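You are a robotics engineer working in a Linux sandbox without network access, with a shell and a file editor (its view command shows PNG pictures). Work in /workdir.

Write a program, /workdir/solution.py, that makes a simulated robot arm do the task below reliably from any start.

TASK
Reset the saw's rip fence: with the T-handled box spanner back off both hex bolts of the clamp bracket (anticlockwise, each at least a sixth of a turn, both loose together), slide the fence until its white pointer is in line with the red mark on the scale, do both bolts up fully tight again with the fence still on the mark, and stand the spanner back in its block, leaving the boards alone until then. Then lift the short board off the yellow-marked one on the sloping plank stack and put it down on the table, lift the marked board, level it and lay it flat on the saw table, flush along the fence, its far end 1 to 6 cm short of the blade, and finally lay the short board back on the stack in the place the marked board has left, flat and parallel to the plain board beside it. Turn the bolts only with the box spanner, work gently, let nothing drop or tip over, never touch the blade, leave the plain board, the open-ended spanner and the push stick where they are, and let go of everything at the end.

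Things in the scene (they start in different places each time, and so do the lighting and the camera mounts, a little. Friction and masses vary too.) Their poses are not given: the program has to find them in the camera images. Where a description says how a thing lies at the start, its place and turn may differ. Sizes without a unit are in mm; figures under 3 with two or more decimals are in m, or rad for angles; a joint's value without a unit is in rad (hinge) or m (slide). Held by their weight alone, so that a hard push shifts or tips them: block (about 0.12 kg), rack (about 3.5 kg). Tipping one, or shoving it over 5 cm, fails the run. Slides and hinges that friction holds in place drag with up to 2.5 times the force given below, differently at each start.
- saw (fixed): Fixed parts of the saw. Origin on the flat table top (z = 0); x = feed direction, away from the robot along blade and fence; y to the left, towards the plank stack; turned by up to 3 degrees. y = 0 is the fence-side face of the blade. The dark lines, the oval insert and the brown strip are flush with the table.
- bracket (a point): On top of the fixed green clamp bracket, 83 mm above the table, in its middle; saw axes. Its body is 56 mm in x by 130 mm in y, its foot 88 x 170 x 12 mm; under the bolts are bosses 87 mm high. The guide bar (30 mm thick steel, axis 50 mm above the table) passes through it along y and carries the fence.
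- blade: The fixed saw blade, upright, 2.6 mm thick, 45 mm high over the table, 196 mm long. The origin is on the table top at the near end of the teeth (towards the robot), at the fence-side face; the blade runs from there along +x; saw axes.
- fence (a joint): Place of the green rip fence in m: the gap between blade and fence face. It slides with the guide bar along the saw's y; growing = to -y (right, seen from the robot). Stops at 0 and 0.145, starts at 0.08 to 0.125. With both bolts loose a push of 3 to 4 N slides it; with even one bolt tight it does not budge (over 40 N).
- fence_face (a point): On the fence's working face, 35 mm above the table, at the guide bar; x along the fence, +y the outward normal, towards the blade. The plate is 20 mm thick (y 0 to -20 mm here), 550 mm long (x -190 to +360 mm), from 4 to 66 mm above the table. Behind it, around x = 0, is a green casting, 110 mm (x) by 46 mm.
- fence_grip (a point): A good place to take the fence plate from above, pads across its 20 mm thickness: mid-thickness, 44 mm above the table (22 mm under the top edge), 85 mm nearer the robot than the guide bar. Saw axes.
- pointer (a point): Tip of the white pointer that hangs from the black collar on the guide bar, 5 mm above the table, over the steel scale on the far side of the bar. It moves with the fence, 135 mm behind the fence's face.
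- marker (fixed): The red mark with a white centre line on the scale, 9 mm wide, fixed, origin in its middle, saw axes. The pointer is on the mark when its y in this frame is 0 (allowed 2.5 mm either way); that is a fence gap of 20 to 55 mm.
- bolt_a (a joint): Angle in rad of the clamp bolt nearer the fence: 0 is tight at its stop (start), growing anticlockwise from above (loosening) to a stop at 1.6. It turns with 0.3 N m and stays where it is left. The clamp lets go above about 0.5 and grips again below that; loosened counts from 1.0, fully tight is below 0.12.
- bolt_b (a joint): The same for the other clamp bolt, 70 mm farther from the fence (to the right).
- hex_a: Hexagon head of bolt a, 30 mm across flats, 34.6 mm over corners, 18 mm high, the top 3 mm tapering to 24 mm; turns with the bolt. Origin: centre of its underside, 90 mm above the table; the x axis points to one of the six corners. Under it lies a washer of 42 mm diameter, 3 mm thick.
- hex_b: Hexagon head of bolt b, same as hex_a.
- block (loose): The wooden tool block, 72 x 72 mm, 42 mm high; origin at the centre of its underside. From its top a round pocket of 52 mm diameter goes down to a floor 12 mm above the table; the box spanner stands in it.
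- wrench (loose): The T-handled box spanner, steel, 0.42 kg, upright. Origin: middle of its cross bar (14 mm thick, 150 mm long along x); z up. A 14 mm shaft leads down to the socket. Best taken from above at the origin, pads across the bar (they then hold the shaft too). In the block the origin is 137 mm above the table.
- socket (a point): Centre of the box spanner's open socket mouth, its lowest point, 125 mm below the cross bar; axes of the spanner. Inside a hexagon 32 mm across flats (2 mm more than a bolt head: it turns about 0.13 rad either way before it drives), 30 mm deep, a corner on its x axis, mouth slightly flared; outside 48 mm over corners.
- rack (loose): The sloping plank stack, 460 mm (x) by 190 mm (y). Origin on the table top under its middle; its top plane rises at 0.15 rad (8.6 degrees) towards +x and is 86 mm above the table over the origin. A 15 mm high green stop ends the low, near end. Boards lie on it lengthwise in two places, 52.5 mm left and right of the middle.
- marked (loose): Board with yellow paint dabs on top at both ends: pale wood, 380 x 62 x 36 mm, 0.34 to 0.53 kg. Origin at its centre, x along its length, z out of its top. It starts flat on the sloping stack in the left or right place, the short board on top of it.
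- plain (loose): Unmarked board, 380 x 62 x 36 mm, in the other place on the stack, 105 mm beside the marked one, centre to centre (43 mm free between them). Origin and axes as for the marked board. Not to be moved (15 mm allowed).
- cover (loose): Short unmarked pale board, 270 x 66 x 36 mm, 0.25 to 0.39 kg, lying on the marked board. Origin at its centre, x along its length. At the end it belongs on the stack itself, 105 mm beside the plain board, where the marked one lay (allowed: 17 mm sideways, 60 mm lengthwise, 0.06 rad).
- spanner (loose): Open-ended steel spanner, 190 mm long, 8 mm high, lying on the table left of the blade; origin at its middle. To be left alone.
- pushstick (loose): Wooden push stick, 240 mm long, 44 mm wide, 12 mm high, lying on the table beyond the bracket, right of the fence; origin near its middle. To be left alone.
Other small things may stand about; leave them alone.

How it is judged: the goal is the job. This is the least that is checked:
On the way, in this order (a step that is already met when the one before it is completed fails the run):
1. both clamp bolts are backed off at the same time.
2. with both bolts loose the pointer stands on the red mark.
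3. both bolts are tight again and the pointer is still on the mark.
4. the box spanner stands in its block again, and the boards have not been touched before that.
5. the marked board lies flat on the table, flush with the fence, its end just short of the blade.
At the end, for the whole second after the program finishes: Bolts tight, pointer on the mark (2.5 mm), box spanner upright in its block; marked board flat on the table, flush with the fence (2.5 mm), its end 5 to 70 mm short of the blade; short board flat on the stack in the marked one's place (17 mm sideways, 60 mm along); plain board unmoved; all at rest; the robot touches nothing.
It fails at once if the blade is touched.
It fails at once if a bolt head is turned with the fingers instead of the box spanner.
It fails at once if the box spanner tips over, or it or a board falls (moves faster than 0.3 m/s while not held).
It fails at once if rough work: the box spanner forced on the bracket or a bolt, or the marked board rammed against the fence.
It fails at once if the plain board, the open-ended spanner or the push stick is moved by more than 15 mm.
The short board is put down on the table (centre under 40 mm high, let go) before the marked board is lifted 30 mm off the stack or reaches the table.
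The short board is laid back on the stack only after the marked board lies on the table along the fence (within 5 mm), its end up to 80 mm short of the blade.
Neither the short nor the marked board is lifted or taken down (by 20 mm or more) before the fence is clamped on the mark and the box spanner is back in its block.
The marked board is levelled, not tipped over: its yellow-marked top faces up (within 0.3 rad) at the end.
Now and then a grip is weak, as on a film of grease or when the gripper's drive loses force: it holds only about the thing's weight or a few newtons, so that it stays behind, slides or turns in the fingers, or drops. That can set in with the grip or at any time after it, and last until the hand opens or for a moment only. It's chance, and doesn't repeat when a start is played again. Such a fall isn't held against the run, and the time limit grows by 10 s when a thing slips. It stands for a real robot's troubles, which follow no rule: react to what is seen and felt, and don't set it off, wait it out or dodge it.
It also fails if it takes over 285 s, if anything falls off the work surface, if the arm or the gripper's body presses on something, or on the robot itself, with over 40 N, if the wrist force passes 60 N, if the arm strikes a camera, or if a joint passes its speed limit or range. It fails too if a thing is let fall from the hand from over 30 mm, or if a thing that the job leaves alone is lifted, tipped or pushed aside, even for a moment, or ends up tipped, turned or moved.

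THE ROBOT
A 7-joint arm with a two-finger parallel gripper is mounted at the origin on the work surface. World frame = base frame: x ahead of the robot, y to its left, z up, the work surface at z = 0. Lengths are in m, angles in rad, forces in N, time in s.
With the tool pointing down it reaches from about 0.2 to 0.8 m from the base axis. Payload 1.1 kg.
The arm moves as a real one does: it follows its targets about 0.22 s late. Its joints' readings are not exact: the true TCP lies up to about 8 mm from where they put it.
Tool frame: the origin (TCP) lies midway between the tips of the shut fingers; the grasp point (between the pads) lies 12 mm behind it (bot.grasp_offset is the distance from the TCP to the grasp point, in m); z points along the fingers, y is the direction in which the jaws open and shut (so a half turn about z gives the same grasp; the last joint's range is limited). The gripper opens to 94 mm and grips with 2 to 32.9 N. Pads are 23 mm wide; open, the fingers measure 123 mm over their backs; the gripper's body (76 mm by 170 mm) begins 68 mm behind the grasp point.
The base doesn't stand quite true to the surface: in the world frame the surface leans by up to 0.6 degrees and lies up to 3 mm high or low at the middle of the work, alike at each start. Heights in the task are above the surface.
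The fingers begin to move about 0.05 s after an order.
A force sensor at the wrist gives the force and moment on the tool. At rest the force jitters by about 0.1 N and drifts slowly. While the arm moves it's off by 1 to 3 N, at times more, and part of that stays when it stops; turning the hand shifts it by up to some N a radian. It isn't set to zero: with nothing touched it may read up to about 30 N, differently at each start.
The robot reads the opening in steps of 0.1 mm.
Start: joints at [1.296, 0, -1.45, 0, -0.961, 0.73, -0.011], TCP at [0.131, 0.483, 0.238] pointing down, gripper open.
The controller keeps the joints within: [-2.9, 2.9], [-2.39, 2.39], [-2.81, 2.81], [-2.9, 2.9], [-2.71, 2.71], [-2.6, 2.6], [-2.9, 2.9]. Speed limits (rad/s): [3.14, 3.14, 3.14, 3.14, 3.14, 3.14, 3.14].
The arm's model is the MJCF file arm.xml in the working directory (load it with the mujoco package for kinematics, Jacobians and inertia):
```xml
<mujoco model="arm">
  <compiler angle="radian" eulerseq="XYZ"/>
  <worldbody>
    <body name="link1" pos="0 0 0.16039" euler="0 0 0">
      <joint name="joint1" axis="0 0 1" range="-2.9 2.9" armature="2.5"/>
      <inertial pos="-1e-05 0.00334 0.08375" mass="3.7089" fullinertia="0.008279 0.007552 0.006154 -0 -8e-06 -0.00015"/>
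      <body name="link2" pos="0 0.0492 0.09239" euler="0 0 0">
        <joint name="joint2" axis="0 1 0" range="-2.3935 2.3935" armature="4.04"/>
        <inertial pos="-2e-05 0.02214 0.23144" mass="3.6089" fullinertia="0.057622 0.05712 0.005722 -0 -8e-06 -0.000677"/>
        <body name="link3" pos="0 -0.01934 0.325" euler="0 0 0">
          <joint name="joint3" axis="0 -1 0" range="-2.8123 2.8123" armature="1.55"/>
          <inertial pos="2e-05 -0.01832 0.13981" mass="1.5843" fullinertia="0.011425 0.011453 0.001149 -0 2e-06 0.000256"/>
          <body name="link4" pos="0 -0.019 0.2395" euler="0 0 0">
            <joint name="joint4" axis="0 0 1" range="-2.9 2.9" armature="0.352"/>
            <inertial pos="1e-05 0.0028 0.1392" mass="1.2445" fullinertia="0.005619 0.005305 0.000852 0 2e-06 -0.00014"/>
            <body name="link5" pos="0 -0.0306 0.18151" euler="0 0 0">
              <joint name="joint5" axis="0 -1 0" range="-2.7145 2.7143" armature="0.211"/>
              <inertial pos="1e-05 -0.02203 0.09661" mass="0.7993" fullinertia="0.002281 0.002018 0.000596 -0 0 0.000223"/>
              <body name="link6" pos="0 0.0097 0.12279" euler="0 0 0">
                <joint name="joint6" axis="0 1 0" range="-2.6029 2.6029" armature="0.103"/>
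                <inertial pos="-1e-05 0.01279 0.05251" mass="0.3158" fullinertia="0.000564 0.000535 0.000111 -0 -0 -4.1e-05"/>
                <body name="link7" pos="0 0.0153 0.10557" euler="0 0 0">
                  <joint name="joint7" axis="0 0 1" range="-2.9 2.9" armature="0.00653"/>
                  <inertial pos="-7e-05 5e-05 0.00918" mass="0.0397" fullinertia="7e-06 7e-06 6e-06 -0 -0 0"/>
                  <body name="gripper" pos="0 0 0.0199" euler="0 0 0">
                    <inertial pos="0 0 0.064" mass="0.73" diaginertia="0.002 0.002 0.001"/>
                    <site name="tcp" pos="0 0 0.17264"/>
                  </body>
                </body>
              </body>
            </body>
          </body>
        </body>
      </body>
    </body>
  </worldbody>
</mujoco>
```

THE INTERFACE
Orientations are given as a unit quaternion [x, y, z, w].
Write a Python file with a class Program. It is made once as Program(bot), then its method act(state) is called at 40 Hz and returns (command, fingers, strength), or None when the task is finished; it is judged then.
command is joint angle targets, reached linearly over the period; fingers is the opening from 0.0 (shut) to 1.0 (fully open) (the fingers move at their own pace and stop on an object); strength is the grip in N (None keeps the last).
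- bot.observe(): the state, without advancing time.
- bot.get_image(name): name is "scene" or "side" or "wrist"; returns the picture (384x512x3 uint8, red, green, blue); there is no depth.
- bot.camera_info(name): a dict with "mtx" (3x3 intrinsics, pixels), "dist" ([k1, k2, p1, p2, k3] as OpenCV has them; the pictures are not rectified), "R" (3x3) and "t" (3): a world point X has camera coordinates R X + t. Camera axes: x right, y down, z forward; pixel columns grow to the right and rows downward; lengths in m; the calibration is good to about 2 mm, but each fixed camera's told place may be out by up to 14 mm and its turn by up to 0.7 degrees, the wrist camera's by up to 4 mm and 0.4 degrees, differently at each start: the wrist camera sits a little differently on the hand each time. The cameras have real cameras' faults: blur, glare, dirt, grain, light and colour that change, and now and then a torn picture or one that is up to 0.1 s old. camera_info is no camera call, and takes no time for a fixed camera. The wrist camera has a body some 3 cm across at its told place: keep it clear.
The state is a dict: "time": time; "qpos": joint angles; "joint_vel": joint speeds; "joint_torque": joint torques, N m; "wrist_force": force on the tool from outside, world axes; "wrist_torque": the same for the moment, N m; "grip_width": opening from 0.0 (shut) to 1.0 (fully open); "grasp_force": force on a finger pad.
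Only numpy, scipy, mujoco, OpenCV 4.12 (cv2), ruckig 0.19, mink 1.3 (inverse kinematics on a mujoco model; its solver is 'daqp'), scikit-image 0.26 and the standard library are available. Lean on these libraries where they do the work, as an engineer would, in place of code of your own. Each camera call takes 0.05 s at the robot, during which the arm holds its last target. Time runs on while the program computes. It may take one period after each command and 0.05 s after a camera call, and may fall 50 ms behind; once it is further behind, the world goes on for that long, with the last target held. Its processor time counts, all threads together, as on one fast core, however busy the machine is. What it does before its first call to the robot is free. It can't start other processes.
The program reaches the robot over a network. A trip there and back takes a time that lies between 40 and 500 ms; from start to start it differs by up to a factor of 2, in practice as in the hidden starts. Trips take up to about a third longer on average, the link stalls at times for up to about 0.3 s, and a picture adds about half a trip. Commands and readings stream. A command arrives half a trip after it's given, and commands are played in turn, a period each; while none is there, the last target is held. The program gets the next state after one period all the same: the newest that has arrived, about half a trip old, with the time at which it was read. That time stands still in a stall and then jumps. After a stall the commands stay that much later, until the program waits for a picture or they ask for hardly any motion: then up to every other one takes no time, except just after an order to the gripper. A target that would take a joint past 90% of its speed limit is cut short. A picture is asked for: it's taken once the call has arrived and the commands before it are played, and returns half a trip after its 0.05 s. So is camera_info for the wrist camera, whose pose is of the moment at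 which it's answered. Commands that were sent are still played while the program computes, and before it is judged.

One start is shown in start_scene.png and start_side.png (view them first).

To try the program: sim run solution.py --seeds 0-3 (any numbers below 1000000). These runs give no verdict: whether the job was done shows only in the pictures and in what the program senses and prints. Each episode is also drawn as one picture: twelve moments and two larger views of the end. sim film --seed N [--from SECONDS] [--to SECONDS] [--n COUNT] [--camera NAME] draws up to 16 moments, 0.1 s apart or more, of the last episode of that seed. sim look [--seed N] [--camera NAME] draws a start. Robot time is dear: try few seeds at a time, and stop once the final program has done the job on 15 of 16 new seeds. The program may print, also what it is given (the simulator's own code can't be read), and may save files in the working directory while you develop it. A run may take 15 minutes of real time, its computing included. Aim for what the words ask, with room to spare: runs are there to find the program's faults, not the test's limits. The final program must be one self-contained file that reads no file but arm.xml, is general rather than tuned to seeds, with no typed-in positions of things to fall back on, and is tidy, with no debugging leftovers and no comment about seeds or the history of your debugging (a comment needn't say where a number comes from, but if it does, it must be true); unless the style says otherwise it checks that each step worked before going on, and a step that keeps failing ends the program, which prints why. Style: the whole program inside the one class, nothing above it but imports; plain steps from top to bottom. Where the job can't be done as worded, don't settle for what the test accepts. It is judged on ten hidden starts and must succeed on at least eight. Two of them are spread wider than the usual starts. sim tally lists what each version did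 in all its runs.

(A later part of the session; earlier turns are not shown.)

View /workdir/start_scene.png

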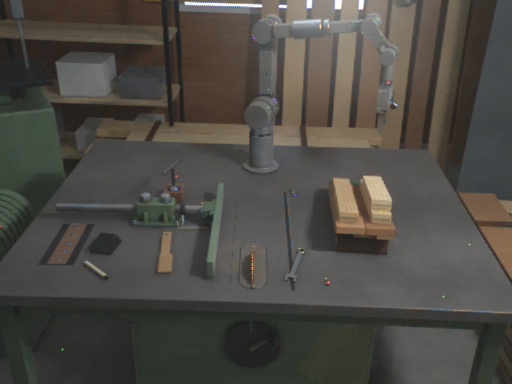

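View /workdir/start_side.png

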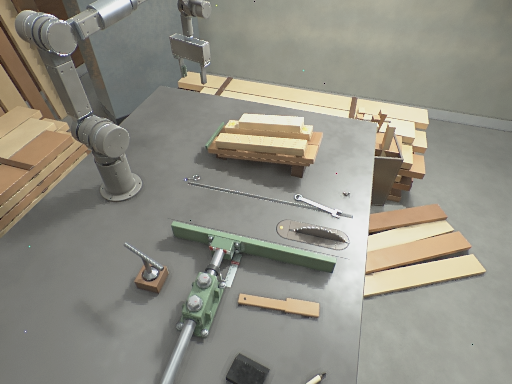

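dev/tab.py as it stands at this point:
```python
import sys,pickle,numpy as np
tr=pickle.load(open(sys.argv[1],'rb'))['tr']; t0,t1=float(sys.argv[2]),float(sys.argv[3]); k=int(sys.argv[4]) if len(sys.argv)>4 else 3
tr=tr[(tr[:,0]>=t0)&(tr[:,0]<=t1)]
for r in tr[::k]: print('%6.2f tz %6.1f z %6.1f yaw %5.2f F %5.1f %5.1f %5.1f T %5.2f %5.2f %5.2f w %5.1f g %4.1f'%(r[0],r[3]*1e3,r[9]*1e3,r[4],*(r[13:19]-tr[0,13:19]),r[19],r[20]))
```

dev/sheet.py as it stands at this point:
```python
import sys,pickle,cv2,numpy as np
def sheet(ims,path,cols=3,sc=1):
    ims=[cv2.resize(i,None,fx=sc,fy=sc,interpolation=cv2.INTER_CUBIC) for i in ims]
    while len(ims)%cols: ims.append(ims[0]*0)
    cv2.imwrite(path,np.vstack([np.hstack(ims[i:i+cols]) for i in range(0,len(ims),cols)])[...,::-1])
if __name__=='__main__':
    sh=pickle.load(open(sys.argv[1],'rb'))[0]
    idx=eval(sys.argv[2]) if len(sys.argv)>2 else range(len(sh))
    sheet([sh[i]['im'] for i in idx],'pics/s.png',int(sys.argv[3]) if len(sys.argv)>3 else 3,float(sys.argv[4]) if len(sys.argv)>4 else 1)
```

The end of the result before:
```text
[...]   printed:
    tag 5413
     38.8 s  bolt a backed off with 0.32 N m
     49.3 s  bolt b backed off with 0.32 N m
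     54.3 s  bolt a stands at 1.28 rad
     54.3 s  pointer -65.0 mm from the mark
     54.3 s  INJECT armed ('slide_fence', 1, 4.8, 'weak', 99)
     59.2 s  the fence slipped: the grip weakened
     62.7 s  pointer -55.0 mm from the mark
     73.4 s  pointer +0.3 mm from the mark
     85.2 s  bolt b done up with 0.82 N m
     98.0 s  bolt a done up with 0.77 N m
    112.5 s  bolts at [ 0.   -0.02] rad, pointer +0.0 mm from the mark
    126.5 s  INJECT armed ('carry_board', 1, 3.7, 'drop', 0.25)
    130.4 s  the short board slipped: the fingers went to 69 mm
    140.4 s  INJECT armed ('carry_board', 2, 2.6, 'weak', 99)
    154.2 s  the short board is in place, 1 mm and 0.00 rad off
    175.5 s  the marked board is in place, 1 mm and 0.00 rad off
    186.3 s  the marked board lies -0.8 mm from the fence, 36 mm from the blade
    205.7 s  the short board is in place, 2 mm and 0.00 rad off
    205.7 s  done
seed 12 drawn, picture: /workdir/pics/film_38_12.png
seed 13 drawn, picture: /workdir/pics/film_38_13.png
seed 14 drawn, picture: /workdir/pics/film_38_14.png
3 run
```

```bash
cd /workdir; wc -l solution.py; python dev/tab.py log/g_4853.pkl 90.2 92 2; python - <<'E'
import sys,glob
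sys.path.insert(0,'dev')
from sheet import *
S=pickle.load(open('log/g_4853.pkl','rb'))['shots']; T=pickle.load(open('log/g_5050.pkl','rb'))['shots']
sheet([s['im'] for s in S if s['t']>90][:3]+[s['im'] for s in T if s['t']>131][:3],'pics/s.png',3,1)
E
```

View /workdir/pics/s.png

```text
1032 solution.py
 90.20 tz  236.7 z  219.3 yaw -1.76 F   0.0   0.0   0.0 T  0.00  0.00  0.00 w  13.4 g 32.9
 90.25 tz  237.2 z  221.7 yaw -1.76 F  -0.1  -0.6  -0.1 T -0.01 -0.00 -0.01 w  13.4 g 32.9
 90.30 tz  237.2 z  224.2 yaw -1.76 F  -0.3  -0.3  -0.3 T  0.00 -0.00  0.00 w  13.4 g 32.9
 90.35 tz  237.4 z  226.8 yaw -1.76 F  -0.3  -0.3  -0.2 T  0.00 -0.00  0.00 w  13.4 g 32.9
 90.40 tz  238.2 z  229.5 yaw -1.76 F   0.1  -0.7   0.4 T -0.00  0.00  0.00 w  13.4 g 32.9
 90.45 tz  240.5 z  232.1 yaw -1.76 F   0.1  -0.6   0.6 T  0.00  0.01 -0.01 w  13.4 g 32.9
 90.49 tz  244.1 z  233.9 yaw -1.76 F   0.1  -0.4   0.5 T  0.01  0.00 -0.00 w  13.4 g 32.9
 90.55 tz  248.2 z  235.6 yaw -1.76 F  -0.2  -0.5   0.0 T  0.00 -0.01  0.00 w  13.4 g 32.9
 90.60 tz  252.1 z  236.4 yaw -1.76 F  -0.2  -0.4  -0.1 T -0.01 -0.01 -0.01 w  13.4 g 32.9
 90.65 tz  255.0 z  237.2 yaw -1.76 F  -0.1  -0.0  -0.4 T  0.01 -0.00  0.01 w  13.4 g 32.9
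 90.70 tz  256.4 z  238.6 yaw -1.76 F   0.0  -0.1  -0.6 T  0.02  0.00 -0.01 w  13.4 g 32.9
 90.75 tz  256.7 z  240.9 yaw -1.76 F   0.0  -0.2  -0.5 T -0.00 -0.01  0.00 w  13.4 g 32.9
 90.80 tz  256.7 z  243.9 yaw -1.76 F  -0.3  -0.5  -0.2 T  0.01  0.01 -0.00 w  13.4 g 32.9
 90.85 tz  256.7 z  247.2 yaw -1.76 F   0.0  -0.8  -0.5 T -0.00 -0.00 -0.00 w  13.4 g 32.9
 90.90 tz  256.7 z  250.3 yaw -1.76 F  -0.3  -0.8   0.2 T  0.01  0.00 -0.01 w  13.4 g 32.9
 90.94 tz  256.7 z  252.4 yaw -1.76 F   0.0  -0.3   0.1 T -0.01 -0.02 -0.00 w  13.4 g 32.9
 91.00 tz  256.7 z  254.4 yaw -1.76 F  -0.3  -0.4   0.0 T -0.01 -0.02 -0.01 w  13.4 g 32.9
 91.05 tz  256.7 z  255.0 yaw -1.76 F   0.1  -0.6   0.5 T -0.01 -0.01  0.00 w  13.4 g 32.9
 91.09 tz  256.7 z  254.8 yaw -1.76 F  -0.2  -0.3  -0.5 T  0.02  0.02  0.01 w  13.4 g 32.9
 91.15 tz  256.7 z  254.8 yaw -1.76 F   1.1  -1.0   0.4 T -0.13 -0.15 -0.00 w  13.4 g 32.9
 91.20 tz  256.7 z  254.2 yaw -1.76 F   0.6  -0.6  -0.0 T -0.08 -0.11  0.00 w  13.4 g 32.9
 91.25 tz  256.7 z  253.8 yaw -1.76 F   0.9  -0.4   0.3 T -0.01 -0.09 -0.01 w  13.9 g  2.0
 91.30 tz  256.7 z  253.7 yaw -1.76 F   1.0  -0.4  -0.2 T -0.00 -0.11 -0.00 w  13.9 g  2.0
 91.34 tz  256.7 z  253.9 yaw -1.76 F   0.9  -0.4  -0.4 T -0.01 -0.09  0.00 w  13.9 g  2.0
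 91.40 tz  256.7 z  254.6 yaw -1.76 F   1.2  -0.5   1.8 T -0.02 -0.08  0.01 w  13.4 g  1.5
 91.45 tz  256.7 z  255.9 yaw -1.76 F   0.6  -0.7   4.1 T -0.01 -0.04  0.01 w   5.3 g  0.0
 91.50 tz  256.7 z  257.3 yaw -1.76 F   0.2  -0.0   4.6 T -0.02 -0.02  0.01 w   1.8 g  0.0
 91.55 tz  256.7 z  258.4 yaw -1.76 F   0.5  -0.9   5.1 T -0.01  0.01  0.02 w   1.7 g  0.0
 91.59 tz  256.7 z  259.1 yaw -1.76 F  -0.5  -0.6   4.9 T  0.00  0.06 -0.01 w   6.5 g  0.0
 91.64 tz  256.7 z  259.9 yaw -1.76 F  -0.7   0.1   4.8 T  0.03  0.07 -0.01 w  15.0 g  0.0
 91.70 tz  256.7 z  260.2 yaw -1.76 F  -0.8   0.2   3.9 T  0.00  0.05  0.01 w  26.3 g  0.0
 91.75 tz  256.7 z  260.0 yaw -1.76 F  -0.4   0.2   4.2 T  0.01  0.04  0.00 w  36.3 g  0.0
 91.80 tz  256.7 z  259.5 yaw -1.76 F   0.1  -0.4   4.8 T  0.00  0.01  0.00 w  44.9 g  0.0
 91.85 tz  256.8 z  258.6 yaw -1.76 F  -0.5   0.2   4.4 T  0.01  0.00  0.00 w  48.2 g  0.0
 91.90 tz  257.2 z  257.8 yaw -1.76 F  -0.2  -0.1   4.0 T  0.00  0.01  0.00 w  49.4 g  0.0
 91.95 tz  258.7 z  257.1 yaw -1.76 F   0.0  -0.5   4.0 T -0.01  0.01  0.01 w  49.7 g  0.0
 92.00 tz  261.9 z  256.7 yaw -1.76 F   0.0  -0.5   4.0 T -0.01 -0.00 -0.00 w  50.0 g  0.0
```

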